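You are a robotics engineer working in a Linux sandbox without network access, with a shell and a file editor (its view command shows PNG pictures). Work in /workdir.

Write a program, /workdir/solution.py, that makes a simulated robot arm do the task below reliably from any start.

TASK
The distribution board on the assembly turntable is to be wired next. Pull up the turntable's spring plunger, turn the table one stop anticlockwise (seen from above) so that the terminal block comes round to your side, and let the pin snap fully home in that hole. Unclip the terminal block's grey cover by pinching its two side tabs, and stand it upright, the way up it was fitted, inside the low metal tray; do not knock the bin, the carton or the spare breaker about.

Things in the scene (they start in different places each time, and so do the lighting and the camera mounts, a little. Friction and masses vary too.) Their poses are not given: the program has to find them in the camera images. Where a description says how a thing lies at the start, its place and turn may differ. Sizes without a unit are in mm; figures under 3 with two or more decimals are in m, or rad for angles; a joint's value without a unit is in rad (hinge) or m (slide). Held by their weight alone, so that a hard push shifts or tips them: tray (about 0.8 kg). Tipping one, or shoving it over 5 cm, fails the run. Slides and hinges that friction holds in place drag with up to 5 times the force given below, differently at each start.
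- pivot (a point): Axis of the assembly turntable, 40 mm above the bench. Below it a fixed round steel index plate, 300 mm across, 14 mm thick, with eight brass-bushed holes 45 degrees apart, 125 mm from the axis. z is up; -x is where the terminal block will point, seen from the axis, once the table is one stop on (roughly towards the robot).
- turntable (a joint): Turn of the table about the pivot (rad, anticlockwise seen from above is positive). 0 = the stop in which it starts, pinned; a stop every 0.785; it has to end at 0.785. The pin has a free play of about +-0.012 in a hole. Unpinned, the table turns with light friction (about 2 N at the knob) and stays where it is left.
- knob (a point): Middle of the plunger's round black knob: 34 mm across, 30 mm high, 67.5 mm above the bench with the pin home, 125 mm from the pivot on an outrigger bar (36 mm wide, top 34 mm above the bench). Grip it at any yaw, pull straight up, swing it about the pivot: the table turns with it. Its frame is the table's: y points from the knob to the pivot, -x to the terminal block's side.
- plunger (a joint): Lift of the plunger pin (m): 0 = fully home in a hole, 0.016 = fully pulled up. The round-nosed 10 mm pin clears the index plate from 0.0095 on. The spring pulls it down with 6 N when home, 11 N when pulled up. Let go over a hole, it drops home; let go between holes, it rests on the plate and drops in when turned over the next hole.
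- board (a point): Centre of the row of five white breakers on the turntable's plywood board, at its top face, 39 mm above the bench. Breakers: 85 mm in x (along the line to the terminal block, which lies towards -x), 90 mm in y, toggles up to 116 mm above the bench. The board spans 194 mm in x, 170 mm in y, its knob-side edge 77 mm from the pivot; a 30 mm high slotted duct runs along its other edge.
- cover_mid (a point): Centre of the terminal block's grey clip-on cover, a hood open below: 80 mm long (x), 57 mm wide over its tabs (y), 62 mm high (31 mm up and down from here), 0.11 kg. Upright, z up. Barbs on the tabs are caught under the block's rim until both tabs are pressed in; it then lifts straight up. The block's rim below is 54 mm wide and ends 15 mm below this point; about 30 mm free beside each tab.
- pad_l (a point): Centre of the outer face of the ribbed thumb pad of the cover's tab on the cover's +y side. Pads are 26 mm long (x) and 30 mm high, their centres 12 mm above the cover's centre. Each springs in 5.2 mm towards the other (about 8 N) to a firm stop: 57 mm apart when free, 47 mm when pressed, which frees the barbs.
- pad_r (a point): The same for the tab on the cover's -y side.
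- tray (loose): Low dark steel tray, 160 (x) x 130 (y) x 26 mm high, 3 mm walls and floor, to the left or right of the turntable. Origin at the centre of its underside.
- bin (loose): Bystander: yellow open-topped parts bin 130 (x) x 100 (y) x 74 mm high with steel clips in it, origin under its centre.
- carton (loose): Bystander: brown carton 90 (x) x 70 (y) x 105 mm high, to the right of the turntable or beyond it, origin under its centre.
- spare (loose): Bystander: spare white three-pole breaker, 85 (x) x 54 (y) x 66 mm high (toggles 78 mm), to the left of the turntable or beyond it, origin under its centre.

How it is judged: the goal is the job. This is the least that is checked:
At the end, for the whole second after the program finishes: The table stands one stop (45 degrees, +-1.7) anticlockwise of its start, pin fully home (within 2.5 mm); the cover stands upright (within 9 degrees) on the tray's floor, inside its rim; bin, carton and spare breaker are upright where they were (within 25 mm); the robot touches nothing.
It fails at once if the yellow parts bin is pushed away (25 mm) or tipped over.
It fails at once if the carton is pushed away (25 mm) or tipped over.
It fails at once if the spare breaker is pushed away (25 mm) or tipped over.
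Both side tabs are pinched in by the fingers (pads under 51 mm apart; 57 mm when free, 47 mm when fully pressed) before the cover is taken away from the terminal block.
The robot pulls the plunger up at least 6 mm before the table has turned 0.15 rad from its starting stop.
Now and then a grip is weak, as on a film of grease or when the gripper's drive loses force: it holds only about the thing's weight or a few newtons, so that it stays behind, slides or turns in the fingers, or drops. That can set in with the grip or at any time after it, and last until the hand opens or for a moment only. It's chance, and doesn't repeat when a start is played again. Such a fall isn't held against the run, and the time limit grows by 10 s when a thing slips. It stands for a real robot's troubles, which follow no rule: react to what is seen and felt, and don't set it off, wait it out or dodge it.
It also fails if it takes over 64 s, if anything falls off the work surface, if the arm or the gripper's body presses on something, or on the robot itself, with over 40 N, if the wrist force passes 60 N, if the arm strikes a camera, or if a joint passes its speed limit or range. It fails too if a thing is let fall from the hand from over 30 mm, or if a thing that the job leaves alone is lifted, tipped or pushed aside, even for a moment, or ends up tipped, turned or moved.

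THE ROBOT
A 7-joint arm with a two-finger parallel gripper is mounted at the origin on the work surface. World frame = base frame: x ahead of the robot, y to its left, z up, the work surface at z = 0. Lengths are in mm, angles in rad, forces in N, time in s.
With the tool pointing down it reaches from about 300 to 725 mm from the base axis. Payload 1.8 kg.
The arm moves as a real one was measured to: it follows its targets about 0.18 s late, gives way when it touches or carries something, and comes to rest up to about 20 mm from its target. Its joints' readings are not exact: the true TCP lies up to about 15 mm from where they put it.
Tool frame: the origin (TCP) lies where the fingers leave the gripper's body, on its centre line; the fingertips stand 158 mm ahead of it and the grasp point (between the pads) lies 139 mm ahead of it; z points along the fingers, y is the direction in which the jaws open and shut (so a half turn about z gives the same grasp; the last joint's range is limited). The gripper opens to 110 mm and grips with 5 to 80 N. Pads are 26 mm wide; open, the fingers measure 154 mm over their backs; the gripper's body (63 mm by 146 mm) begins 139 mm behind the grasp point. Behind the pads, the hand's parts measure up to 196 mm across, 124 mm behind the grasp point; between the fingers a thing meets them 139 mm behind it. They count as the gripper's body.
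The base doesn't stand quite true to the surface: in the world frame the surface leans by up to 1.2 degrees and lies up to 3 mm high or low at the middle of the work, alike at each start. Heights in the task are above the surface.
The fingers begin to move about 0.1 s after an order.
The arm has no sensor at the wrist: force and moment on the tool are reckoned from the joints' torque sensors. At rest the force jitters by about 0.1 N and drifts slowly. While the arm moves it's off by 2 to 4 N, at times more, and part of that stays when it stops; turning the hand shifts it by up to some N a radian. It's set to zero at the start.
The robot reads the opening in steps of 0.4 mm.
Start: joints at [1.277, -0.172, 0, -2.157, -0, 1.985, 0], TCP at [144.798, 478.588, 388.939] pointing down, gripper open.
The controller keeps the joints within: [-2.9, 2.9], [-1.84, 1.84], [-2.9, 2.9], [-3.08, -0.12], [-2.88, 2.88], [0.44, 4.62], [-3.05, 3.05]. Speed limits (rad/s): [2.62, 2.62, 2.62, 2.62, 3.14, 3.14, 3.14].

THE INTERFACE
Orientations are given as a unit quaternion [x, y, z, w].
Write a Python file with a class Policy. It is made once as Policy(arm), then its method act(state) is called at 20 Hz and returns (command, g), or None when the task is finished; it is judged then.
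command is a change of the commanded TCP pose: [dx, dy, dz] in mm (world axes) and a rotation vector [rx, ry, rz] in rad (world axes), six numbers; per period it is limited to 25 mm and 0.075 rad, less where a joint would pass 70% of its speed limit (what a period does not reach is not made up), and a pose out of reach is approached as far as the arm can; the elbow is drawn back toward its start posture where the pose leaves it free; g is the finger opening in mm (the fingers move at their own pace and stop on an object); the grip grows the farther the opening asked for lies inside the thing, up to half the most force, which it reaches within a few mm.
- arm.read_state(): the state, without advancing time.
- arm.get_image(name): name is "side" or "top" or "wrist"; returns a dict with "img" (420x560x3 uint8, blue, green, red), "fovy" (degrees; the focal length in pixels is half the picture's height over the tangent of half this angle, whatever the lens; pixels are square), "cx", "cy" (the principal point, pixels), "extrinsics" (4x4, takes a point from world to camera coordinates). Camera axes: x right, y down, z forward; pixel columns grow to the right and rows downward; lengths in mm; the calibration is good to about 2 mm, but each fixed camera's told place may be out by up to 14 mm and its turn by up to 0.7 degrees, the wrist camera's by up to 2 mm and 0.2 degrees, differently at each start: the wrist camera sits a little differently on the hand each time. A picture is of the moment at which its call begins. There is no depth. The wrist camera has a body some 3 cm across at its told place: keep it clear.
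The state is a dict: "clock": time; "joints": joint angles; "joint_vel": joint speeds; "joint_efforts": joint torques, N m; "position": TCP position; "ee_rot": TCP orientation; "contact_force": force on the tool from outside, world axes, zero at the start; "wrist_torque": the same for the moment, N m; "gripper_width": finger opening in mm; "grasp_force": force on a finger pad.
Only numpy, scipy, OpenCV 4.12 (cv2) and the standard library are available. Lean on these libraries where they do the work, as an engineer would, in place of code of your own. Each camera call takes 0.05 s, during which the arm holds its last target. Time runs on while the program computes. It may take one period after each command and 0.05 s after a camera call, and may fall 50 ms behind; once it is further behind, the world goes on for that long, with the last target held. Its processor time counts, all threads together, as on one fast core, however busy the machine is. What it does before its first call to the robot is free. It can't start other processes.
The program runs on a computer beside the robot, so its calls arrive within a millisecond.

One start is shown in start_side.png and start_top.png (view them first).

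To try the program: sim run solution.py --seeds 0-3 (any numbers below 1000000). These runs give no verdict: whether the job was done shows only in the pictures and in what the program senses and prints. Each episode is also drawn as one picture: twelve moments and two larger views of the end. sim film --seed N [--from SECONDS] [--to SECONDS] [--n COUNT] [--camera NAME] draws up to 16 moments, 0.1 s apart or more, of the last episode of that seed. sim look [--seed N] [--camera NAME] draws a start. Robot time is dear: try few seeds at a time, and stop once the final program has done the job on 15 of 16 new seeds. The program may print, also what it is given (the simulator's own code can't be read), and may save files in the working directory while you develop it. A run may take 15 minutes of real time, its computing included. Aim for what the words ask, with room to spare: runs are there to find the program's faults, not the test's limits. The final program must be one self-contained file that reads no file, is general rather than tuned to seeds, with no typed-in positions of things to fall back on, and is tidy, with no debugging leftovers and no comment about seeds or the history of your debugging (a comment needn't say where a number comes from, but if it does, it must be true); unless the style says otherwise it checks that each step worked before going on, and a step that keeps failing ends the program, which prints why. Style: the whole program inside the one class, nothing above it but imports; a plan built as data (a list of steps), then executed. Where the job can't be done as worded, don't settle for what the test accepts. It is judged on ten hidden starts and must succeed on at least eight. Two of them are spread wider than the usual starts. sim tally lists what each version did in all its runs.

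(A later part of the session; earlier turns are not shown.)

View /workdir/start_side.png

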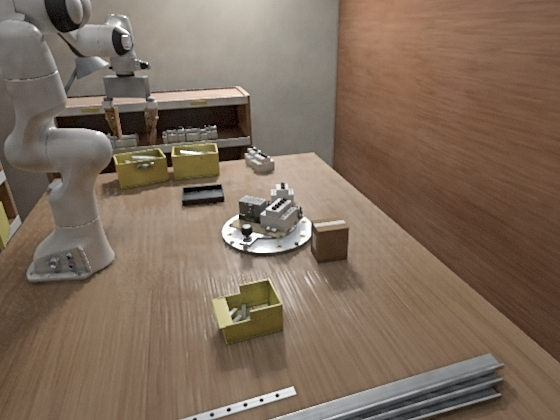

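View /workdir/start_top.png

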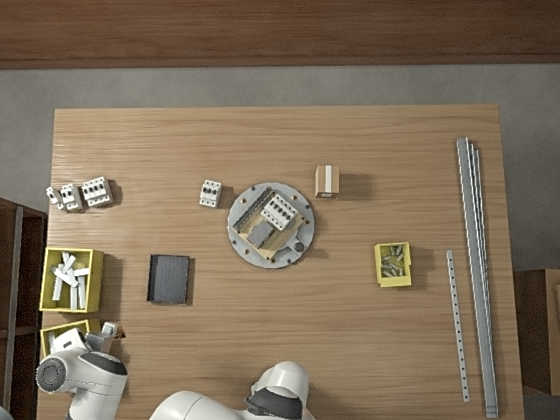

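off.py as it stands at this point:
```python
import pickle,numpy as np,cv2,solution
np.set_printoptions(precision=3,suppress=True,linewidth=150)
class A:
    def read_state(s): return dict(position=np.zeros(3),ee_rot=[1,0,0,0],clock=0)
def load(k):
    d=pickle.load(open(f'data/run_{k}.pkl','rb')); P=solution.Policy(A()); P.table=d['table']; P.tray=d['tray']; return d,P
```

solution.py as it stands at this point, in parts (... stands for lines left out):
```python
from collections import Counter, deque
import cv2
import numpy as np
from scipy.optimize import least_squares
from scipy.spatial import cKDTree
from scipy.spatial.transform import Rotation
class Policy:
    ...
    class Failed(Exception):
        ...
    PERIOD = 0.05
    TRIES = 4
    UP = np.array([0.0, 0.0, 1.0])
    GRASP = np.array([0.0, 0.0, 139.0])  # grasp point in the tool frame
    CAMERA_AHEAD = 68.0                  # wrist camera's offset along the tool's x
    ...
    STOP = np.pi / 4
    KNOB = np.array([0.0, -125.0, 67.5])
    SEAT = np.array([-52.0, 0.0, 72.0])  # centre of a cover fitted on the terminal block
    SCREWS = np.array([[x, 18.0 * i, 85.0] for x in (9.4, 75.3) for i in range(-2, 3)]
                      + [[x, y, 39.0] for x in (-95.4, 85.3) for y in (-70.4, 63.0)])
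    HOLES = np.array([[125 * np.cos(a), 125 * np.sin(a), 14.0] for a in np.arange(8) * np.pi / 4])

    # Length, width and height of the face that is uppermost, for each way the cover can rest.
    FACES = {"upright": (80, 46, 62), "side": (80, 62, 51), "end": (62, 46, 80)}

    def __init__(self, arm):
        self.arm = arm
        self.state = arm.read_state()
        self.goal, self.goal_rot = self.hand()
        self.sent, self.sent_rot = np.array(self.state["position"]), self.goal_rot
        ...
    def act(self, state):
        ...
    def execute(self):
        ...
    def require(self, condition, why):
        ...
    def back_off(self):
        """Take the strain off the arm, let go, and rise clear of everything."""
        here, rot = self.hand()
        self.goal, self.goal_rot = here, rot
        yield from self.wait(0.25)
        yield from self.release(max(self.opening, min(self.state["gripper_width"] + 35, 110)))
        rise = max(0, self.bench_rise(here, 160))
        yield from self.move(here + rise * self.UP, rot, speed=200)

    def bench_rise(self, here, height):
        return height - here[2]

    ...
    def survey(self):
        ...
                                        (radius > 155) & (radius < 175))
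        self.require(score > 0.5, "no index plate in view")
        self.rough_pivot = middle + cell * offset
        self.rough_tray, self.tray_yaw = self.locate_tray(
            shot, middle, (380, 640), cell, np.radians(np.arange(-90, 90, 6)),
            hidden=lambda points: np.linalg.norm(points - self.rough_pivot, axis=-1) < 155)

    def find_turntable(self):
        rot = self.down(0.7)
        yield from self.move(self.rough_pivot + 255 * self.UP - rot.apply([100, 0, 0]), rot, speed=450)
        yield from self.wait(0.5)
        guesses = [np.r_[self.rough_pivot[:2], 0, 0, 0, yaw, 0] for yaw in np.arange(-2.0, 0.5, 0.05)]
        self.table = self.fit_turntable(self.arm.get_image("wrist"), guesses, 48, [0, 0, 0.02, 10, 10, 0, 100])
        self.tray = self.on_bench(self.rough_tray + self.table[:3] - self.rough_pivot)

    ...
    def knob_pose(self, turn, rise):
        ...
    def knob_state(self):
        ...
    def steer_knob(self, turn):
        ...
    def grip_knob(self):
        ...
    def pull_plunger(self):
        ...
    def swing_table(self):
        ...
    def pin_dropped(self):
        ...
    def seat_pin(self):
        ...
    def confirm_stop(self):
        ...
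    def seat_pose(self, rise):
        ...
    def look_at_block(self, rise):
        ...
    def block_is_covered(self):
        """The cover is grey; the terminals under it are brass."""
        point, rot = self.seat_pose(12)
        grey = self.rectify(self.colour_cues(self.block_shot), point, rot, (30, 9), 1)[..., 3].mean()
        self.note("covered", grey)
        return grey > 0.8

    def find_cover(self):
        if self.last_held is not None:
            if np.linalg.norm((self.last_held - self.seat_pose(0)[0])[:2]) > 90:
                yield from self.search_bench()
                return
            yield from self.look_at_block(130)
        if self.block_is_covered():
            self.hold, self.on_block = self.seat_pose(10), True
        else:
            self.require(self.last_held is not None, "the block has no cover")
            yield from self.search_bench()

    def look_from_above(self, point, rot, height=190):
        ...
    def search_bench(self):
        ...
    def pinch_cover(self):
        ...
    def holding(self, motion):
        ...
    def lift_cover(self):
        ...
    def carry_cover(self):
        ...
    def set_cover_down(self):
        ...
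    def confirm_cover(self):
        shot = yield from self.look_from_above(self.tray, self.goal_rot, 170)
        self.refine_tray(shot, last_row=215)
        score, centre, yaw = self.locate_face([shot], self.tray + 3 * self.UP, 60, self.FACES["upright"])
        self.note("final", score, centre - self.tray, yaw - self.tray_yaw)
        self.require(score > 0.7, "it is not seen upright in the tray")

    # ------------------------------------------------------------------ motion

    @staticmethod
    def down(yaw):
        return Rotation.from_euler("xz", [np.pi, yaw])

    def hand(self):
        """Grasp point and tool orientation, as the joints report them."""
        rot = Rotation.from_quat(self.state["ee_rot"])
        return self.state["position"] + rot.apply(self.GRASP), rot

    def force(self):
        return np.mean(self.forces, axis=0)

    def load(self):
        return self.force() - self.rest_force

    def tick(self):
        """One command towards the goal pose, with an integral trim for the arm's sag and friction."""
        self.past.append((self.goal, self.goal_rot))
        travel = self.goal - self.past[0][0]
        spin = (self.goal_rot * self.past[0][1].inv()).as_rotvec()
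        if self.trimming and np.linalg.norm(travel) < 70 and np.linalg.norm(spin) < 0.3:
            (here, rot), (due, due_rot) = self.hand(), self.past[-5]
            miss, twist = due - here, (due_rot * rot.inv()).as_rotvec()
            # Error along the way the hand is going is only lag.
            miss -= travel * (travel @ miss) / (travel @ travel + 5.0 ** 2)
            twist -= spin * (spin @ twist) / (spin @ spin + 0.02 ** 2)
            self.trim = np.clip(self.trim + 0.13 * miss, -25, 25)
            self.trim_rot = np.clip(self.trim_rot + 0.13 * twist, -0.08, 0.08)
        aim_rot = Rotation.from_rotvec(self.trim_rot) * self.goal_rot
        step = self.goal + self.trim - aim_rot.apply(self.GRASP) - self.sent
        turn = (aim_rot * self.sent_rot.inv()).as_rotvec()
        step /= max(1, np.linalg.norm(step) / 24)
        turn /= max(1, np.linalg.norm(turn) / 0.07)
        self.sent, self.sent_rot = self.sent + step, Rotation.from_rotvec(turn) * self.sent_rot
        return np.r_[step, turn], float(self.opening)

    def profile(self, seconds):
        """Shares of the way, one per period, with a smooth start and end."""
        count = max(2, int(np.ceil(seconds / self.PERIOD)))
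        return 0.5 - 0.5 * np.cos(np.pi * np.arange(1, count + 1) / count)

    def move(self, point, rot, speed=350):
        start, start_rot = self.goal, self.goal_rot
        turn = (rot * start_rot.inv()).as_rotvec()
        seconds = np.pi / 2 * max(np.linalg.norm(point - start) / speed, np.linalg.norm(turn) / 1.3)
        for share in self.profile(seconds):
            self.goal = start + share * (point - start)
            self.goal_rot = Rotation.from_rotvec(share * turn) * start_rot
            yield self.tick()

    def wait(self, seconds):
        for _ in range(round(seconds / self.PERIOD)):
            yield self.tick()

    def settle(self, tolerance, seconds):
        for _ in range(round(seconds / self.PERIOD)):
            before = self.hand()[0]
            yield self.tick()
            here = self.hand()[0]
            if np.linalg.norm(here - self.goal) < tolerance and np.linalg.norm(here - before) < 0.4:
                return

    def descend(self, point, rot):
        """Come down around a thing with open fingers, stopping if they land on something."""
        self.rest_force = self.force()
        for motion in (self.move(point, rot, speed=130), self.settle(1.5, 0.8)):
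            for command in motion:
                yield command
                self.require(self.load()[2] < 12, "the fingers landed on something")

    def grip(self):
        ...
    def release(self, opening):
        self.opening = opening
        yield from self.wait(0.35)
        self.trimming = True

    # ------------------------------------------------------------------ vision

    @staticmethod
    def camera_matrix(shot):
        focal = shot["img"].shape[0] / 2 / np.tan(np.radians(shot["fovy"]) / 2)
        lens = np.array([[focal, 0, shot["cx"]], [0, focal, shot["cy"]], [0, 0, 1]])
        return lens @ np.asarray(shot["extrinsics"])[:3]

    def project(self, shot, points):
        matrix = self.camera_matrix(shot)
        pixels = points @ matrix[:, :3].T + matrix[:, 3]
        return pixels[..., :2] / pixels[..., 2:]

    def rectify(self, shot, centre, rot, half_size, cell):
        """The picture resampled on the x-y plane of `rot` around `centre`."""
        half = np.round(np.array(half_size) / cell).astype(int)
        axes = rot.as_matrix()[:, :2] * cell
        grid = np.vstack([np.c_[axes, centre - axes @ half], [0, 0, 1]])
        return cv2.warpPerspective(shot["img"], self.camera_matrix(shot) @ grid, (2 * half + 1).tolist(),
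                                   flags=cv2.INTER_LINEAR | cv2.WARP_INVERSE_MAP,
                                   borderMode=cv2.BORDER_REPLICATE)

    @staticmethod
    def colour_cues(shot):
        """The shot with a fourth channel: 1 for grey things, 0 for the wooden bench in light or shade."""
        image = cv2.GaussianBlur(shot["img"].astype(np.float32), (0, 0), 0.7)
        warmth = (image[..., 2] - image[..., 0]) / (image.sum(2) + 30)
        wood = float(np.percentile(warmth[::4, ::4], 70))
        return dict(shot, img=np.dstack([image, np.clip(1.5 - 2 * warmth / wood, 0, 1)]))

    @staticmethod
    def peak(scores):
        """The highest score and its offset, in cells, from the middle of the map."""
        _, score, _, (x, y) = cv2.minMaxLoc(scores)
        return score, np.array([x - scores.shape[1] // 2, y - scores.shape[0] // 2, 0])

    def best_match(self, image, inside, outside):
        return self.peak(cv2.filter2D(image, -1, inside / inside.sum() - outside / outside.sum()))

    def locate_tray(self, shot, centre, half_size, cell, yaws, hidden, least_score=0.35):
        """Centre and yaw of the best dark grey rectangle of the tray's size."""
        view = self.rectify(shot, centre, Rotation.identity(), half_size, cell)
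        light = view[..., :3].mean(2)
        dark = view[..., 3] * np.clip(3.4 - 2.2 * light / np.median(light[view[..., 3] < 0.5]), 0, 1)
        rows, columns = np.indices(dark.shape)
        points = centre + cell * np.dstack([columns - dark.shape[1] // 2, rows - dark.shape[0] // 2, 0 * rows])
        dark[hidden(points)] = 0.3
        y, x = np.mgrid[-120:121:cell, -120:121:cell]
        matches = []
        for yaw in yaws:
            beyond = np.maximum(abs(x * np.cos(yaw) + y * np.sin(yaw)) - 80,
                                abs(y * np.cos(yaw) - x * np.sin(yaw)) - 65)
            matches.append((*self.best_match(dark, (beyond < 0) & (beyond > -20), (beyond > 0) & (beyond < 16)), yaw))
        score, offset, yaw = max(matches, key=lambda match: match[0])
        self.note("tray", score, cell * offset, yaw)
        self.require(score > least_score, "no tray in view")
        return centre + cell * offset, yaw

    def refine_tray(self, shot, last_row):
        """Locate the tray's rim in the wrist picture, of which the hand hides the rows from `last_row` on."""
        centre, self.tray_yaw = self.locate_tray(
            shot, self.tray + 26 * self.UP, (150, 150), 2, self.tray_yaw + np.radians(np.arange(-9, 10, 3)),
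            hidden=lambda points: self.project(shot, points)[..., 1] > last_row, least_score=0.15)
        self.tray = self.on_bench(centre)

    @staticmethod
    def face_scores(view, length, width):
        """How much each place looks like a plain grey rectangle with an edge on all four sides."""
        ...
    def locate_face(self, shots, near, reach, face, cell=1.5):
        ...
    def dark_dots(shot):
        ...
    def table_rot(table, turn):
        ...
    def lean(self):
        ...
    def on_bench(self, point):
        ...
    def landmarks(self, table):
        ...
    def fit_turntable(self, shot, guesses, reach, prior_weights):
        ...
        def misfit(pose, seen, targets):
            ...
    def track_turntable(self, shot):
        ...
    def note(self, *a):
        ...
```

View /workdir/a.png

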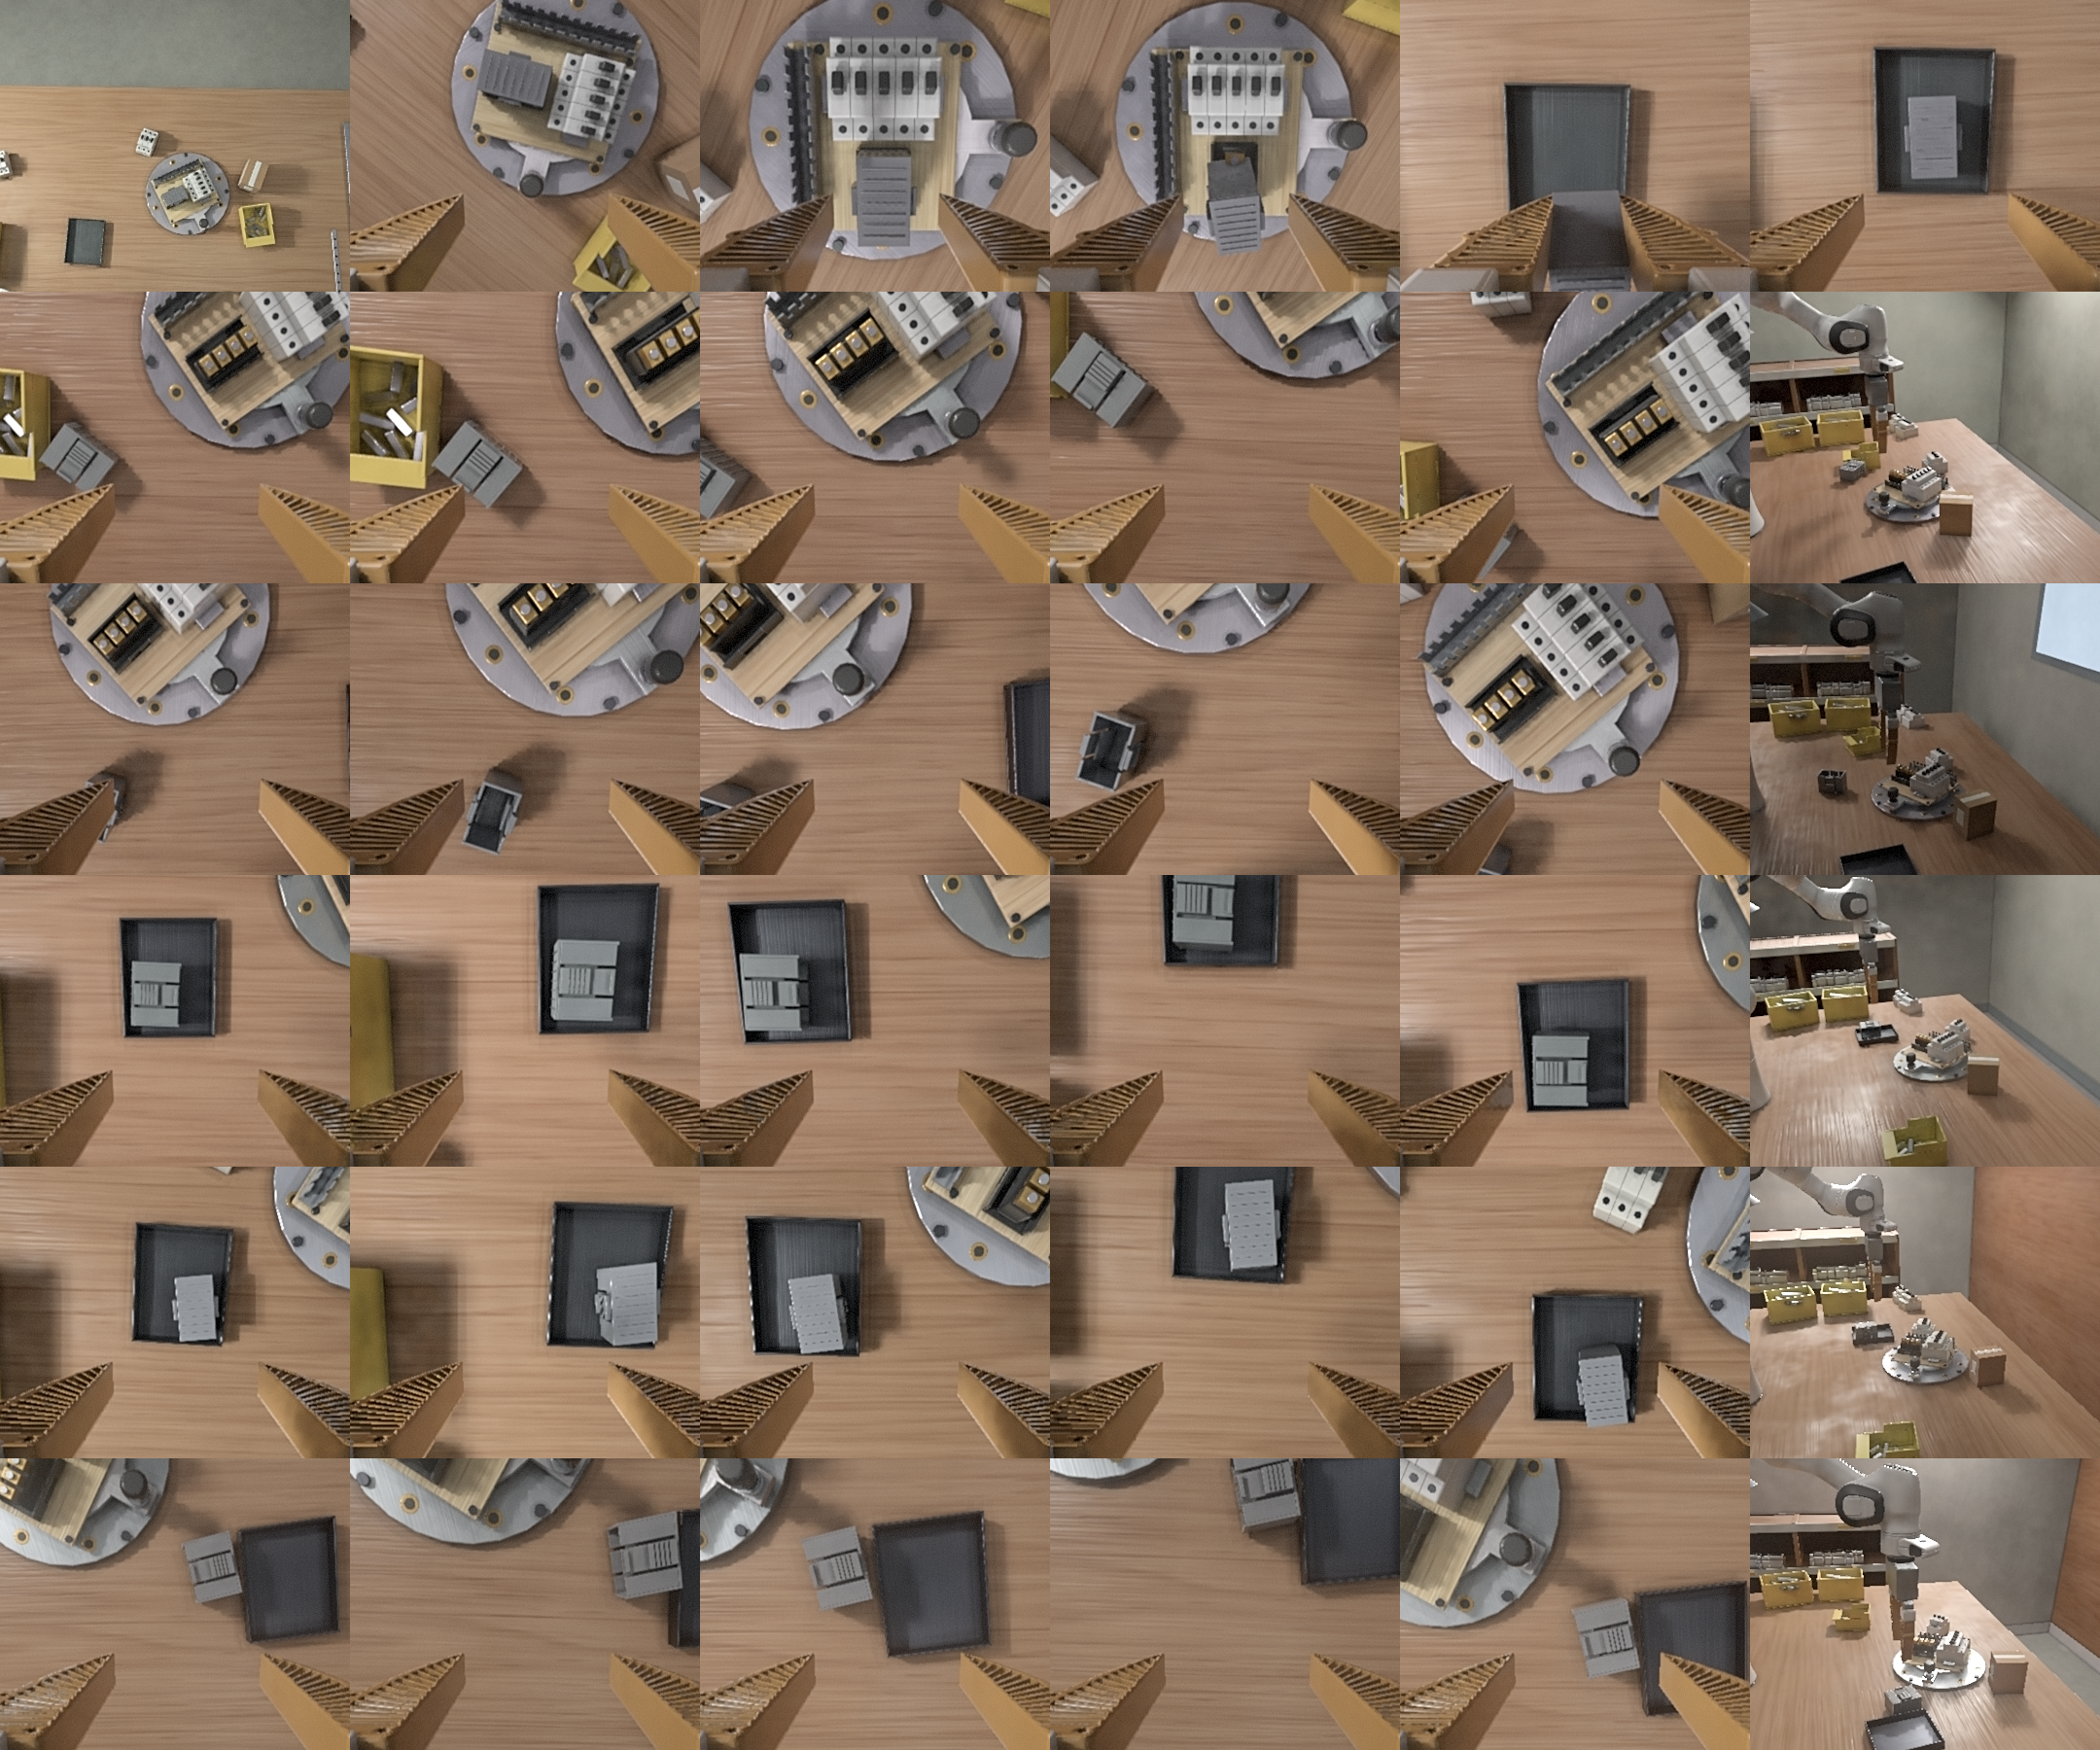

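```bash
cd /workdir; python3 - <<'E'
from off import *
from scipy.spatial.transform import Rotation as R
o=[]
for k,near,face in (('646f8a',[375,232,0],'side'),('c0b97e',[442,370,0],'side'),('7e672c',[468,-258,0],'side'),('97596a',[290,50,0],'upright')):
    d,P=load(k); S=[P.colour_cues(s[2]) for s in d['shots'][-6:-1]]; row=[]
    if k=='97596a':
        E=np.linalg.inv(S[3]['extrinsics']); M=P.camera_matrix(S[3]); H=np.c_[M[:,:2],M[:,2]*60+M[:,3]]; q=np.linalg.solve(H,[100+62,20+168,1]); near=[q[0]/q[2],q[1]/q[2],0]
    for s in S:
        sc,c,y=P.locate_face([s],np.array(near,float),25,P.FACES[face]); print(k,round(sc,2),c,round(y,2),[round(P.locate_face([s],np.array(near,float),25,f)[0],2) for f in P.FACES.values()])
        v=P.rectify(s,c,P.lean()*R.from_euler('z',y),(55,45),.28)[...,:3].clip(0,255).astype(np.uint8).copy()
        for t in range(-40,41,10): cv2.line(v,(0,int(161+t/.28)),(8,int(161+t/.28)),(0,0,255)); cv2.line(v,(int(196+t/.28),0),(int(196+t/.28),8),(0,0,255))
        row.append(v)
    o.append(np.hstack(row))
cv2.imwrite('a.png',np.vstack(o))
E
```

View /workdir/a.png

```text
646f8a 0.74 [373.996 230.885  47.535] 0.84 [0.59, 0.74, 0.61]
646f8a 0.71 [372.771 234.007  47.472] 0.84 [0.54, 0.71, 0.55]
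646f8a 0.73 [372.905 231.668  47.505] 0.94 [0.59, 0.73, 0.61]
646f8a 0.74 [372.242 235.858  47.438] 0.94 [0.56, 0.74, 0.63]
646f8a 0.03 [354.887 216.325  47.399] 1.15 [0.04, 0.03, 0.06]
c0b97e 0.77 [443.5   370.     47.867] 0.0 [0.58, 0.77, 0.63]
c0b97e 0.8 [443.5   370.     47.867] 0.0 [0.64, 0.8, 0.66]
c0b97e 0.73 [440.501 371.5    47.782] 0.0 [0.54, 0.73, 0.64]
c0b97e 0.75 [443.5   373.     47.824] 0.0 [0.53, 0.75, 0.63]
c0b97e 0.77 [439.001 370.     47.772] 0.0 [0.57, 0.77, 0.67]
7e672c 0.58 [ 468.    -258.      58.763] 0.21 [0.63, 0.58, 0.46]
7e672c 0.71 [ 470.311 -254.442   58.724] 0.21 [0.58, 0.71, 0.63]
7e672c 0.51 [ 468.    -258.      58.763] 0.21 [0.58, 0.51, 0.47]
7e672c 0.6 [ 465.91  -255.378   58.675] 0.21 [0.55, 0.6, 0.57]
7e672c 0.59 [ 472.09  -255.597   58.776] 0.21 [0.62, 0.59, 0.6]
97596a 0.04 [290.668   9.197  62.059] 1.36 [0.04, 0.04, 0.05]
97596a 0.59 [280.725  39.366  61.429] -0.31 [0.59, 0.36, 0.49]
97596a 0.16 [304.788  22.021  62.108] -0.63 [0.16, 0.13, 0.17]
97596a 0.53 [277.908  35.55   61.438] -0.31 [0.53, 0.34, 0.48]
97596a 0.24 [256.027  21.91   61.269] 1.05 [0.24, 0.23, 0.25]
```

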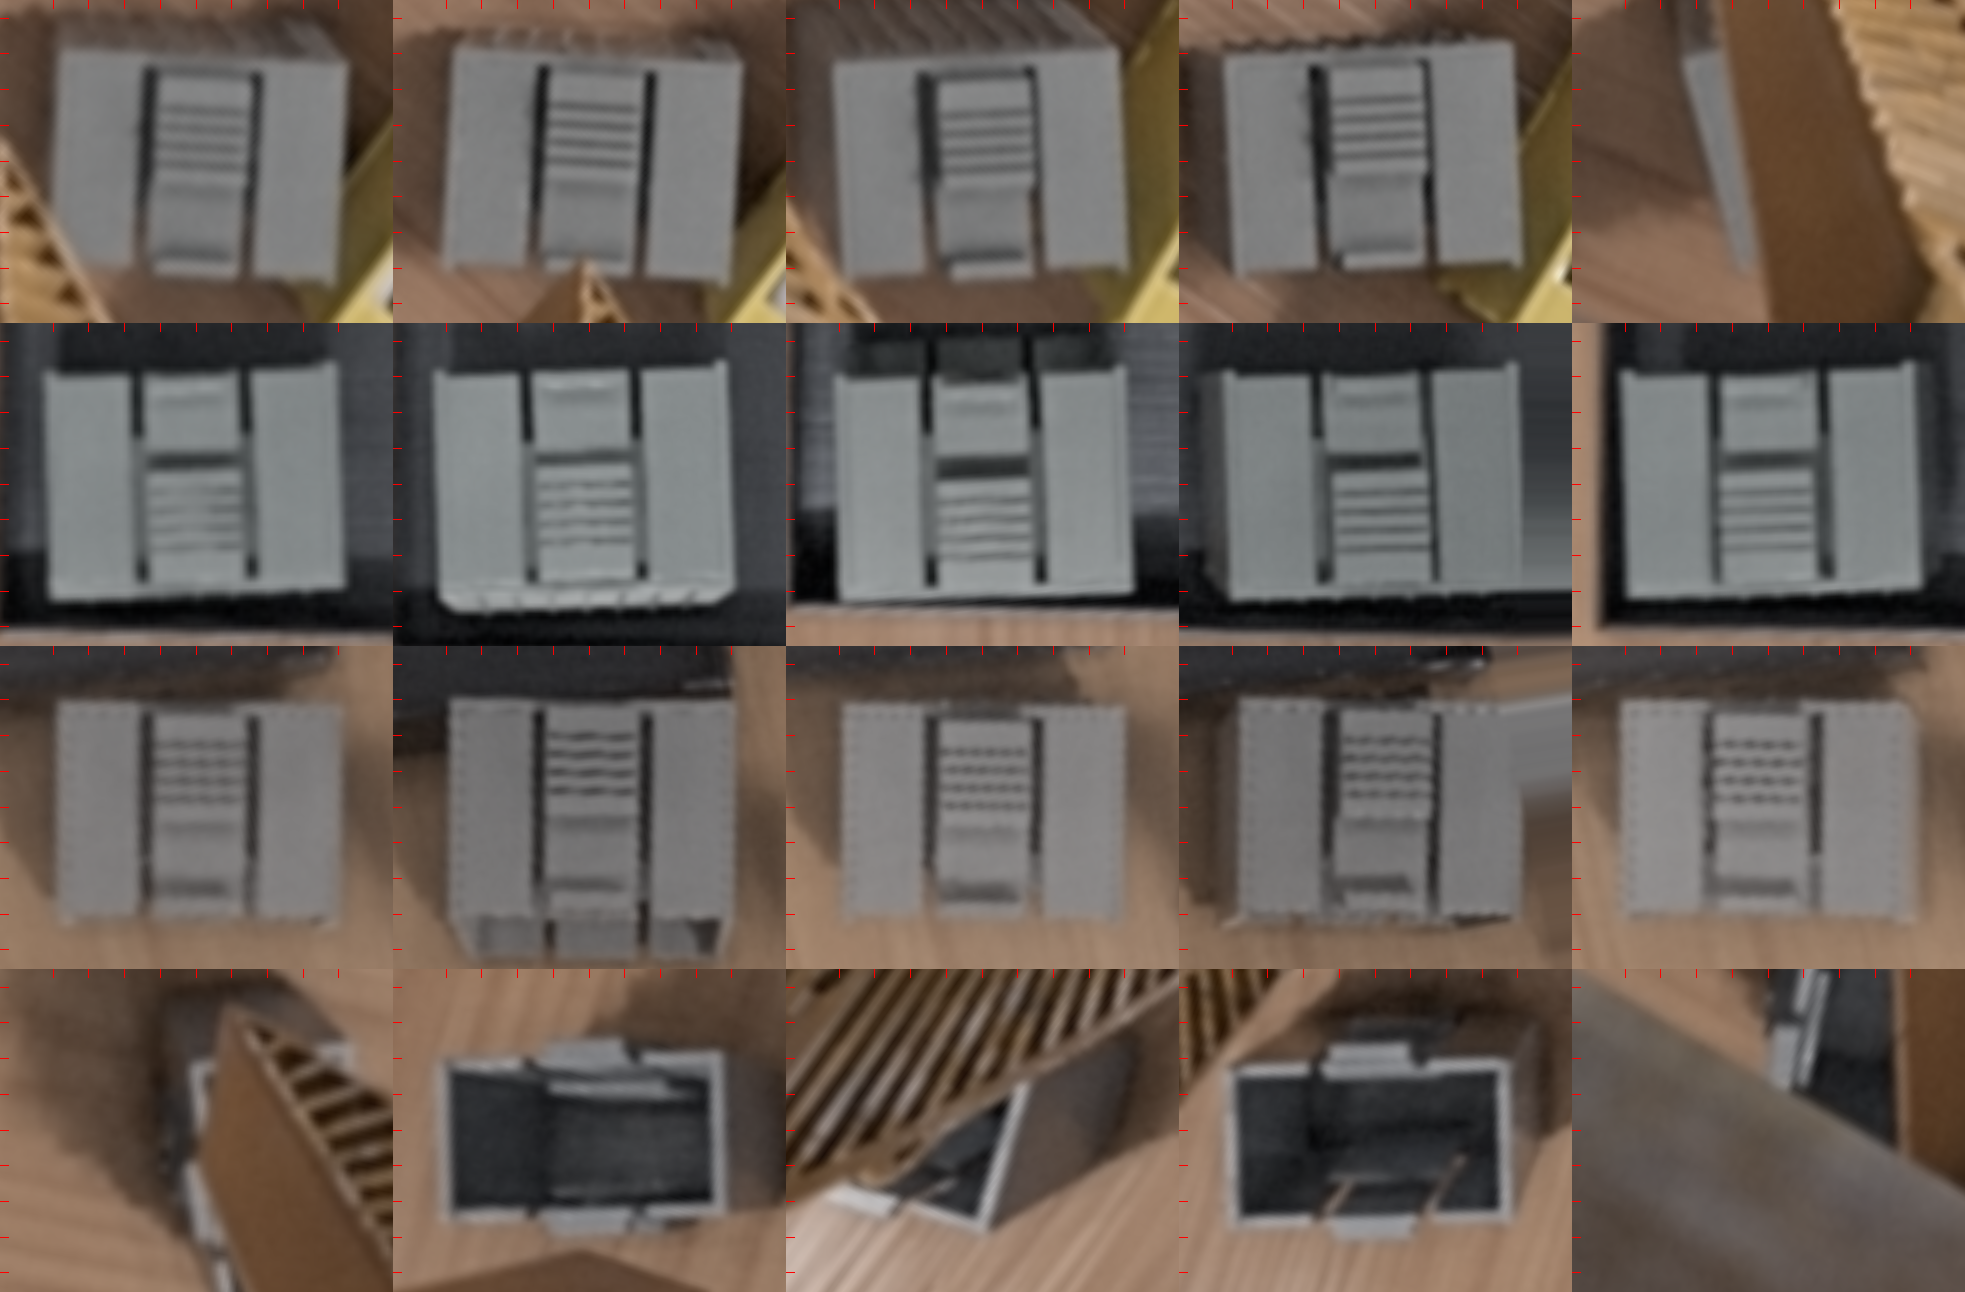

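```bash
cd /workdir; python3 - <<'E'
s=open('solution.py').read()
def rep(a,b):
    global s
    assert s.count(a)==1,(s.count(a),a); s=s.replace(a,b)
a=s.index("    def find_cover(self):"); b=s.index("    # ------------------------------------------------------------------ motion")
s=s[:a]+'''    def look_from_above(self, point, height):
        """A wrist picture with the camera straight over `point`."""
        self.opening = 110
        rot = self.lean() * self.down(np.arctan2(point[1], point[0]) / 2)
        yield from self.move(self.on_bench(point) + height * self.UP - rot.apply([self.CAMERA_AHEAD, 0, 0]), rot)
        yield from self.wait(0.45)
        return self.colour_cues(self.arm.get_image("wrist"))

    def find_cover(self):
        """Plan the grip: on the block, or else wherever the cover has fallen."""
        first = self.last_held is None
        near_block = first or np.linalg.norm((self.last_held - self.seat_pose(0)[0])[:2]) < 70
        if near_block and not first:
            yield from self.look_at_block(130)
        self.on_block = near_block and self.block_is_covered()
        if self.on_block:
            self.hold, self.span, self.tipped = self.seat_pose(10), 57, False
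            self.in_hand = np.array([0, 0, 41.0]), self.down(0)
        else:
            self.require(not first, "the block has no cover")
            self.plan_pick_up(*(yield from self.search_bench()))

    def search_bench(self):
        """Look for the fallen cover, then from straight above see how it rests."""
        outward = np.r_[self.last_held[:2], 0] / np.linalg.norm(self.last_held[:2])
        for shift in (-20, -140, 100):
            spot = self.last_held + shift * outward
            spot[:2] *= max(1, 390 / np.linalg.norm(spot[:2]))
            shot = yield from self.look_from_above(spot, 290)
            score, centre, _ = max((self.locate_face(shot, spot, 190, face, cell=2.5, yaw_step=10)
                                    for face in self.FACES.values()), key=lambda match: match[0])
            self.note("coarse", score, centre)
            if score > 0.55:
                shot = yield from self.look_from_above(centre, 180)
                found = self.read_cover(shot, centre)
                if found:
                    return found
        raise self.Failed("it is not seen lying free on the bench or in the tray")

    def plan_pick_up(self, rest, centre, top):
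        """Choose the grip for a loose cover, and how it then sits in the hand.

        `top` is the axis that is to point up afterwards. A cover that is not upright is gripped
        with the hand leaning 45 degrees towards that axis and put down leaning the other way.
        """
        up = self.lean().apply(self.UP)
        across = np.cross(up, top)
        self.tipped, self.span = rest != "upright", 80 if rest in ("side", "inverted") else 57
        if self.tipped:
            approach = -(up + top) / np.sqrt(2)
            point = centre + 9 * up - 19 * approach
            length = up if rest == "end" else across
            frame = np.c_[length, np.cross(top, length), top]
        else:
            approach, point = -up, centre + 16 * up
            frame = np.c_[top, across, up]
        rot = min((Rotation.from_matrix(np.c_[np.cross(jaws, approach), jaws, approach])
                   for jaws in (across, -across)), key=lambda option: self.wrist_twist(point, option))
        fingers = point + rot.apply([[0, side * (self.span / 2 + 12), z] for side in (-1, 1) for z in (-20, 19)])
        self.require(self.clearance(fingers).min() > 4, "there is no room for the fingers beside it")
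        frame = Rotation.from_matrix(frame)
        base = centre - frame.apply([0, 0, 26 if rest == "inverted" else 31])
        self.hold = point, rot
        self.in_hand = frame.inv().apply(point - base), frame.inv() * rot

    def pinch_cover(self):
        point, rot = self.hold
        self.opening, self.last_held = self.span + 23, point
        if not self.on_block:
            yield from self.move(point + 75 * self.UP, rot)
            yield from self.settle(3, 1.5)
        yield from self.descend(point, rot)
        yield from self.grip()
        squeezed = 47 if self.span == 57 else self.span
        self.require(-9 < self.state["gripper_width"] - squeezed < 1, "the fingers did not close firmly on it")

    def holding(self, motion):
        """Run a motion, watching that the cover stays between the fingers."""
        for command in motion:
            yield command
            self.require(self.state["gripper_width"] > 36, "it slipped out of the fingers")
            self.last_held = self.hand()[0]

    def lift_cover(self):
        point, rot = self.hold
        rise = 68 if self.on_block else 95
        self.trimming = True
        for command in self.holding(self.move(point + rise * self.lean().apply(self.UP), rot, speed=115)):
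            yield command
            self.require(-self.load()[2] < 15, "it is caught on something")
        yield from self.holding(self.wait(0.1))
        self.require(self.hand()[0][2] - point[2] > rise - 25, "it did not come free")

    def tray_pose(self, rise):
        """Hand pose that holds the cover `rise` above its place in the tray."""
        offset, tilt = self.in_hand
        frame = min((self.lean() * Rotation.from_euler("z", self.tray_yaw + half) for half in (0, np.pi)),
                    key=lambda option: self.wrist_twist(self.tray, option * tilt))
        radius = np.linalg.norm(self.tray[:2])
        nearer = np.clip(radius - 690, 0, 15) * np.r_[self.tray[:2], 0] / radius
        return self.tray - nearer + frame.apply(offset + (3 + rise) * self.UP), frame * tilt

    def carry_cover(self):
        """Leave the board over its open side, and look at the tray again from above it."""
        via = self.goal - self.goal_rot.apply([130, 0, 0]) if self.on_block else None
        yield from self.holding(self.move(*self.tray_pose(95), speed=290, via=via))
        if self.tipped:
            yield from self.holding(self.settle(5, 1.5))
        else:
            yield from self.holding(self.wait(0.1))
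            self.refine_tray(self.colour_cues(self.arm.get_image("wrist")), last_row=170)

    def set_cover_down(self):
        """The cover may hang lower than it was gripped, so the last part is done by feel."""
        yield from self.holding(self.move(*self.tray_pose(36), speed=150))
        yield from self.holding(self.wait(0.25))
        self.rest_force, heights = self.force(), deque([np.inf] * 3, maxlen=3)
        floor = self.tray_pose(0)[0][2]
        while self.load()[2] < 4.5 or heights[0] - heights[-1] > 1:
            self.require(self.goal[2] > floor - 55, "the tray's floor was not felt")
            self.goal = self.goal - 2 * self.UP
            yield from self.holding(self.wait(self.PERIOD))
            heights.append(self.hand()[0][2])
        self.note("down", self.hand()[0] - self.tray_pose(0)[0], self.load())
        self.goal = np.r_[self.goal[:2], heights[-1]]
        yield from self.wait(0.15)
        yield from self.release(self.span + 18)
        yield from self.move(self.goal + 85 * self.UP, self.goal_rot, speed=200)

    def confirm_cover(self):
        shot = yield from self.look_from_above(self.tray, 170)
        self.refine_tray(shot, last_row=215)
        found = self.read_cover(shot, self.tray)
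        self.require(found and found[0] == "upright", "it is not seen upright in the tray")
        x, y, _ = Rotation.from_euler("z", -self.tray_yaw).apply(found[1] - self.tray)
        self.note("final", x, y)
        self.require(abs(x) < 28 and abs(y) < 28, "it is not well inside the rim")

'''+s[b:]
rep('''    FACES = {"upright": (80, 46, 62), "side": (80, 62, 51), "end": (62, 46, 80)}''','''    FACES = {"upright": (80, 46, 62), "side": (80, 62, 51), "end": (62, 46, 80)}''')
rep('''        rise = max(0, self.bench_rise(here, 160))
        yield from self.move(here + rise * self.UP, rot, speed=200)

    def bench_rise(self, here, height):
        return height - here[2]
''','''        yield from self.move(np.r_[here[:2], max(here[2], 160)], rot, speed=200)
''')
rep('''< 155)

    def find_turntable''','''< 155)
        self.clutter = self.map_clutter(view, self.grid_points(view, middle, cell))

    def find_turntable''')
rep('''        rows, columns = np.indices(dark.shape)
        points = centre + cell * np.dstack([columns - dark.shape[1] // 2, rows - dark.shape[0] // 2, 0 * rows])
        dark[hidden(points)] = 0.3
''','''        dark[hidden(self.grid_points(view, centre, cell))] = 0.3
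''')
rep('''    @staticmethod
    def colour_cues''','''    @staticmethod
    def grid_points(view, centre, cell, rot=Rotation.identity()):
        """The world point under each cell of a rectified view."""
        rows, columns = np.indices(view.shape[:2])
        cells = np.dstack([columns - view.shape[1] // 2, rows - view.shape[0] // 2, 0 * rows])
        return centre + cell * cells @ rot.as_matrix().T

    @staticmethod
    def colour_cues''')
rep('''    def refine_tray(''','''    def map_clutter(self, view, points):
        """Where grey, white or yellow things other than the tray stand, relative to the pivot."""
        yellow = (view[..., 1] - view[..., 0]) / (view[..., :3].sum(2) + 30)
        taken = (view[..., 3] > 0.6) | (yellow > np.median(yellow) + 0.07)
        taken = cv2.morphologyEx(taken.astype(np.uint8), cv2.MORPH_OPEN, np.ones((3, 3), np.uint8)) > 0
        from_tray = (points - self.rough_tray) @ Rotation.from_euler("z", self.tray_yaw).as_matrix()
        taken &= (abs(from_tray[..., 0]) > 100) | (abs(from_tray[..., 1]) > 85)
        from_pivot = (points - self.rough_pivot)[..., :2]
        radius = np.linalg.norm(from_pivot, axis=-1)
        # Fingers clear the low rim of the index plate, and the robot's own base is no bystander.
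        taken &= (radius > 158) & (np.linalg.norm(points[..., :2], axis=-1) > 300)
        return cKDTree(from_pivot[taken | (radius < 125)])

    def clearance(self, points):
        return self.clutter.query(points[..., :2] - self.table[:2], distance_upper_bound=50)[0]

    def refine_tray(''')
a=s.index("    @staticmethod\n    def face_scores"); b=s.index("    @staticmethod\n    def dark_dots")
s=s[:a]+'''    @staticmethod
    def face_scores(view, length, width):
        """How much each place looks like a grey rectangle with an edge on all four sides."""
        smooth, weights = cv2.blur(view, (2, 2)), np.array([[1 / 100, 1 / 100, 1 / 100, 0.6]])
        edge_y, edge_x = (np.minimum(cv2.transform(cv2.absdiff(np.roll(smooth, 1, axis), np.roll(smooth, -2, axis)),
                                                   weights), 1) for axis in (0, 1))
        a, b = round(length / 2), round(width / 2)
        ends, sides = cv2.blur(edge_x, (1, 2 * b - 3)), cv2.blur(edge_y, (2 * a - 3, 1))
        outline = np.roll(ends, a, 1) * np.roll(ends, -a, 1) * np.roll(sides, b, 0) * np.roll(sides, -b, 0)
        return (np.abs(outline) ** 0.25 * cv2.blur(view[..., 3], (2 * a - 3, 2 * b - 3)))[a:-a, a:-a]

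    def locate_face(self, shot, near, reach, face, cell=1.5, yaw_step=5):
        """Score, centre and orientation of the cover's uppermost face, were it resting on the bench."""
        length, width, height = face
        centre, half = self.on_bench(near) + height * self.UP, reach + length / 2
        matches = []
        for yaw in np.radians(np.arange(-90, 90, yaw_step)):
            rot = self.lean() * Rotation.from_euler("z", yaw)
            scores = self.face_scores(self.rectify(shot, centre, rot, (half, half), cell), length / cell, width / cell)
            points = self.grid_points(scores, centre, cell, rot)
            likely = scores > 0.4
            scores[likely] *= self.clearance(points[likely]) > 15
            score, offset = self.peak(scores)
            matches.append((score, centre + rot.apply(cell * offset), rot))
        return max(matches, key=lambda match: match[0])

    def read_cover(self, shot, near):
        """(How it rests, its centre, a level axis) of a cover seen from straight above, or None.

        The axis points to the cover's top if it lies on a side or an end, along it if it is
        upright, and across it if it is upside down.
        """
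        matches = {rest: self.locate_face(shot, near, 45, face) for rest, face in self.FACES.items()}
        y, x = np.mgrid[-35:35.1:0.5, -45:45.1:0.5]
        faces = {rest: self.rectify(shot, centre, rot, (45, 35), 0.5)[..., :3].mean(2)
                 for rest, (_, centre, rot) in matches.items()}
        # A side has a dark slot on either hand of its tab; the tab's ribs lie towards the top.
        stripes = faces["side"][abs(y[:, 0]) < 22].mean(0)
        slots = max(stripes[abs(x[0] - at) < 4].min() for at in (-14.5, 14.5)) / stripes[abs(abs(x[0]) - 27) < 7].mean()
        rest = max(("upright", "end"), key=lambda name: matches[name][0])
        if slots < 0.8 and matches["side"][0] > matches[rest][0] - 0.1:
            rest = "side"
        (score, centre, rot), face = matches[rest], faces[rest]
        centre = centre - self.FACES[rest][2] / 2 * self.UP
        if rest == "side":
            waves = face * np.exp(2j * np.pi * y / 5)
            ribs = [abs(waves[(abs(x) < 10) & (y >= start) & (y < start + 20)].sum()) for start in (2, -22)]
            axis, clue = [0, 1 if ribs[0] > ribs[1] else -1, 0], ribs
        elif rest == "end":  # the pads stand out beside the half nearer the top
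            unlike = abs(face - np.median(face[(abs(x) < 25) & (abs(y) < 18)]))
            bare = [unlike[(abs(abs(y) - 25) < 1.5) & (abs(x - at) < 9)].mean() for at in (13, -13)]
            axis, clue = [1 if bare[0] < bare[1] else -1, 0, 0], bare
        else:  # upside down, it shows a light rim round a dark hollow
            rim = np.percentile(face[(abs(abs(x) - 39) < 3) & (abs(y) < 18)], 75)
            hollow = np.median(face[(abs(x) < 33) & (abs(y) < 15)]) < 0.62 * rim
            clue = np.median(face[(abs(x) < 33) & (abs(y) < 15)]) / rim
            rest, axis = ("inverted", [0, 1, 0]) if hollow else ("upright", [1, 0, 0])
        self.note("read", rest, centre, rot.apply(axis), {k: round(v[0], 2) for k, v in matches.items()}, slots, clue)
        return (rest, centre, rot.apply(axis)) if score > 0.62 else None

'''+s[b:]
rep('''    def hand(self):''','''    def wrist_twist(self, point, rot):
        """How far the hand is turned from facing straight out from the base."""
        return (rot * self.down(np.arctan2(point[1], point[0])).inv()).magnitude()

    def hand(self):''')
rep('''            self.trim = np.clip(self.trim + 0.13 * miss, -25, 25)
            self.trim_rot = np.clip(self.trim_rot + 0.13 * twist, -0.08, 0.08)
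''','''            self.trim += 0.13 * miss / max(1, np.linalg.norm(miss) / 15)
            self.trim_rot += 0.13 * twist / max(1, np.linalg.norm(twist) / 0.06)
''')
a=s.index("    def move(self"); b=s.index("    def wait(")
s=s[:a]+'''    def move(self, point, rot, speed=350, via=None):
        """Take the goal to a pose, in a straight line or on a curve that bends towards `via`."""
        start, start_rot = self.goal, self.goal_rot
        via = (start + point) / 2 if via is None else via
        length = np.linalg.norm(via - start) + np.linalg.norm(point - via)
        turn = (rot * start_rot.inv()).as_rotvec()
        for share in self.profile(np.pi / 2 * max(length / speed, np.linalg.norm(turn) / 1.3)):
            self.goal = (1 - share) ** 2 * start + 2 * share * (1 - share) * via + share ** 2 * point
            self.goal_rot = Rotation.from_rotvec(share * turn) * start_rot
            yield self.tick()

'''+s[b:]
rep('''"the fingers landed on something")
''','''"the fingers landed on something")
        self.require(np.linalg.norm(self.hand()[0] - point) < 8, "the hand did not get there")
''')
open('solution.py','w').write(s)
E
cat > t2.py <<'E'
from off import *
import glob,time
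from scipy.spatial.transform import Rotation as R
def prep(d,P):
    top=d['shots'][0][2]
    class B:
        def get_image(s,n): return top
    P.arm=B(); tr=P.tray; list(P.survey()); P.tray=tr
    P.note=lambda *a:print('    ',*a)
if __name__=='__main__':
  o=[]
  for k,near in (('646f8a',[375,232,0]),('c0b97e',[442,370,0]),('7e672c',[468,-258,0]),('97596a',[279,37,0]),('f99e42',[431,308,0]),('3b0078',None),('c6cebc',None),('533c61',None),('d53013',None),('c62055',None),('f2cc80',None)):
    d,P=load(k); prep(d,P); print(k)
    im=np.zeros((330,200),np.uint8); q=((P.clutter.data+P.rough_pivot[:2]-[120,-640])/4).round().astype(int); im[q[:,1],q[:,0]]=255; o.append(im)
    if near is None: P.read_cover(P.colour_cues([s for s in d['shots'] if s[0]=='wrist'][-1][2]),P.tray); continue
    S=[P.colour_cues(s[2]) for s in d['shots'][-6:-1]]
    t=time.time(); spot=np.linalg.inv(S[0]['extrinsics'])[:3,3]
    print([ (round(m[0],2),m[1].round()) for m in [P.locate_face(S[0],spot,190,f,2.5,10) for f in P.FACES.values()]],time.time()-t)
    for s in S: P.read_cover(s,np.array(near,float))
  cv2.imwrite('a.png',np.hstack([np.pad(i,2,constant_values=128) for i in o]))
E
python3 t2.py | sed 's/np.float64//g'
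```

View /workdir/a.png

```text
646f8a
[(0.72, array([379., 225.,  59.])), (0.97, array([375., 233.,  48.])), (0.97, array([388., 232.,  77.]))] 0.16718173027038574
     read side [375.    232.     22.037] [ 0.766 -0.643  0.022] {'upright': 0.66, 'side': 0.95, 'end': 0.82} 0.4849553 [(1782.4380823158588), (4960.319232284424)]
     read side [373.667 235.077  21.973] [ 0.766 -0.643  0.022] {'upright': 0.67, 'side': 0.96, 'end': 0.75} 0.30198395 [(1463.1298537944317), (8248.194348947774)]
     read side [372.887 231.815  22.003] [ 0.766 -0.643  0.022] {'upright': 0.7, 'side': 0.96, 'end': 0.79} 0.59207106 [(2585.578270228063), (7477.529106365089)]
     read side [373.667 235.077  21.973] [ 0.766 -0.643  0.022] {'upright': 0.66, 'side': 0.98, 'end': 0.82} 0.49583435 [(1680.6398789500092), (8197.749816803944)]
     read end [369.462 295.391  35.591] [ 0.766 -0.643  0.022] {'upright': 0.07, 'side': 0.04, 'end': 0.13} 1.1081086 [np.float32(24.850996), np.float32(47.651985)]
c0b97e
[(0.81, array([439., 381.,  59.])), (1.0, array([442., 371.,  48.])), (0.95, array([454., 366.,  77.]))] 0.11312246322631836
     read side [442.    370.     22.336] [ 0.     1.    -0.014] {'upright': 0.75, 'side': 1.0, 'end': 0.77} 0.6304099 [(4668.3197694026785), (1033.3117576906104)]
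     read side [442.    371.5    22.314] [ 0.     1.    -0.014] {'upright': 0.81, 'side': 0.98, 'end': 0.8} 0.621843 [(6885.730089944431), (2774.0467346875057)]
     read side [440.501 374.499  22.239] [ 0.     1.    -0.014] {'upright': 0.76, 'side': 0.95, 'end': 0.81} 0.6188744 [(9585.826243320062), (4246.379008091486)]
     read side [443.5   373.     22.324] [ 0.     1.    -0.014] {'upright': 0.75, 'side': 0.95, 'end': 0.86} 0.65492946 [(12515.808134889616), (1619.301866319372)]
     read side [439.001 370.     22.272] [ 0.     1.    -0.014] {'upright': 0.75, 'side': 1.0, 'end': 0.89} 0.50251335 [(8953.541163470514), (503.53153162714)]
7e672c
[(0.77, array([ 468., -262.,   70.])), (0.98, array([ 467., -257.,   59.])), (0.98, array([ 479., -252.,   88.]))] 0.11318182945251465
     read side [ 468.    -258.      33.263] [ 0.173 -0.985  0.023] {'upright': 0.68, 'side': 0.89, 'end': 0.69} 0.5076589 [(3140.27091366918), (6681.5965224567635)]
     read side [ 470.122 -254.326   33.219] [ 0.259 -0.966  0.024] {'upright': 0.64, 'side': 0.83, 'end': 0.87} 0.39920387 [(2366.697717249416), (13124.684027114905)]
     read side [ 468.    -258.      33.263] [ 0.259 -0.966  0.024] {'upright': 0.65, 'side': 0.84, 'end': 0.69} 0.50449735 [(3096.1759116446206), (7862.433338827185)]
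     read side [ 466.836 -253.654   33.154] [ 0.259 -0.966  0.024] {'upright': 0.62, 'side': 0.84, 'end': 0.72} 0.41439757 [(2183.754659636375), (10079.81237882669)]
     read side [ 472.171 -255.741   33.281] [ 0.173 -0.985  0.023] {'upright': 0.7, 'side': 0.89, 'end': 0.69} 0.57361376 [(3252.102078772269), (9565.911546307207)]
97596a
[(0.69, array([ 675., -103.,   70.])), (0.69, array([ 677., -105.,   59.])), (0.71, array([ 677., -105.,   88.]))] 0.16056394577026367
     read end [305.951  16.547  40.211] [-0.766 -0.643 -0.003] {'upright': 0.09, 'side': 0.07, 'end': 0.1} 0.97389257 [np.float32(28.184715), np.float32(16.374344)]
     read inverted [280.026  39.819  30.41 ] [ 0.342  0.94  -0.008] {'upright': 0.95, 'side': 0.66, 'end': 0.75} 1.1495738 0.37233564
     read end [314.481   5.537  40.525] [ 0.5   -0.866  0.022] {'upright': 0.37, 'side': 0.3, 'end': 0.37} 1.2779418 [np.float32(35.610924), np.float32(37.037655)]
     read inverted [275.668  36.616  30.384] [ 0.342  0.94  -0.008] {'upright': 0.95, 'side': 0.68, 'end': 0.76} 0.94953215 0.29830286
     read end [309.462   4.685  40.452] [ 0.819 -0.573  0.023] {'upright': 0.29, 'side': 0.24, 'end': 0.36} 1.0185251 [np.float32(36.96158), np.float32(38.687973)]
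f99e42
[(0.96, array([429., 311.,  60.])), (0.92, array([429., 308.,  49.])), (0.72, array([589., 201.,  82.]))] 0.1314098834991455
     read upright [429.375 309.363  28.832] [0.996 0.087 0.014] {'upright': 0.96, 'side': 0.84, 'end': 0.61} 1.0089631 0.96513045
     read upright [427.881 309.232  28.812] [0.996 0.087 0.014] {'upright': 0.84, 'side': 0.93, 'end': 0.69} 0.97239125 0.8654905
     read upright [430.608 312.482  28.8  ] [0.996 0.087 0.014] {'upright': 0.9, 'side': 0.76, 'end': 0.64} 1.0054117 0.9620409
     read upright [430.608 312.482  28.8  ] [0.996 0.087 0.014] {'upright': 0.96, 'side': 0.75, 'end': 0.64} 1.0077467 0.9543436
     read upright [427.881 309.232  28.812] [0.996 0.087 0.014] {'upright': 0.93, 'side': 0.8, 'end': 0.71} 0.9956578 0.9733944
3b0078
     read upright [387.356 296.023  25.808] [1.    0.    0.017] {'upright': 0.95, 'side': 0.75, 'end': 0.61} 1.0025016 0.9526333
c6cebc
     read upright [336.933 382.166  25.969] [1.    0.    0.014] {'upright': 0.81, 'side': 0.65, 'end': 0.71} 1.2183683 0.9328626
533c61
     read upright [400.211 385.666  24.525] [0.985 0.174 0.015] {'upright': 0.9, 'side': 0.69, 'end': 0.7} 1.0729808 0.96574104
d53013
     read upright [492.163 392.787  26.772] [0.985 0.174 0.006] {'upright': 0.94, 'side': 0.61, 'end': 0.65} 1.0295203 0.9785375
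c62055
     read upright [ 485.927 -332.979   39.01 ] [ 0.996 -0.087  0.017] {'upright': 0.95, 'side': 0.62, 'end': 0.68} 1.3419464 0.97381264
f2cc80
     read upright [ 543.839 -334.319   40.605] [1.    0.    0.018] {'upright': 0.95, 'side': 0.78, 'end': 0.67} 0.99207574 0.98326236
```

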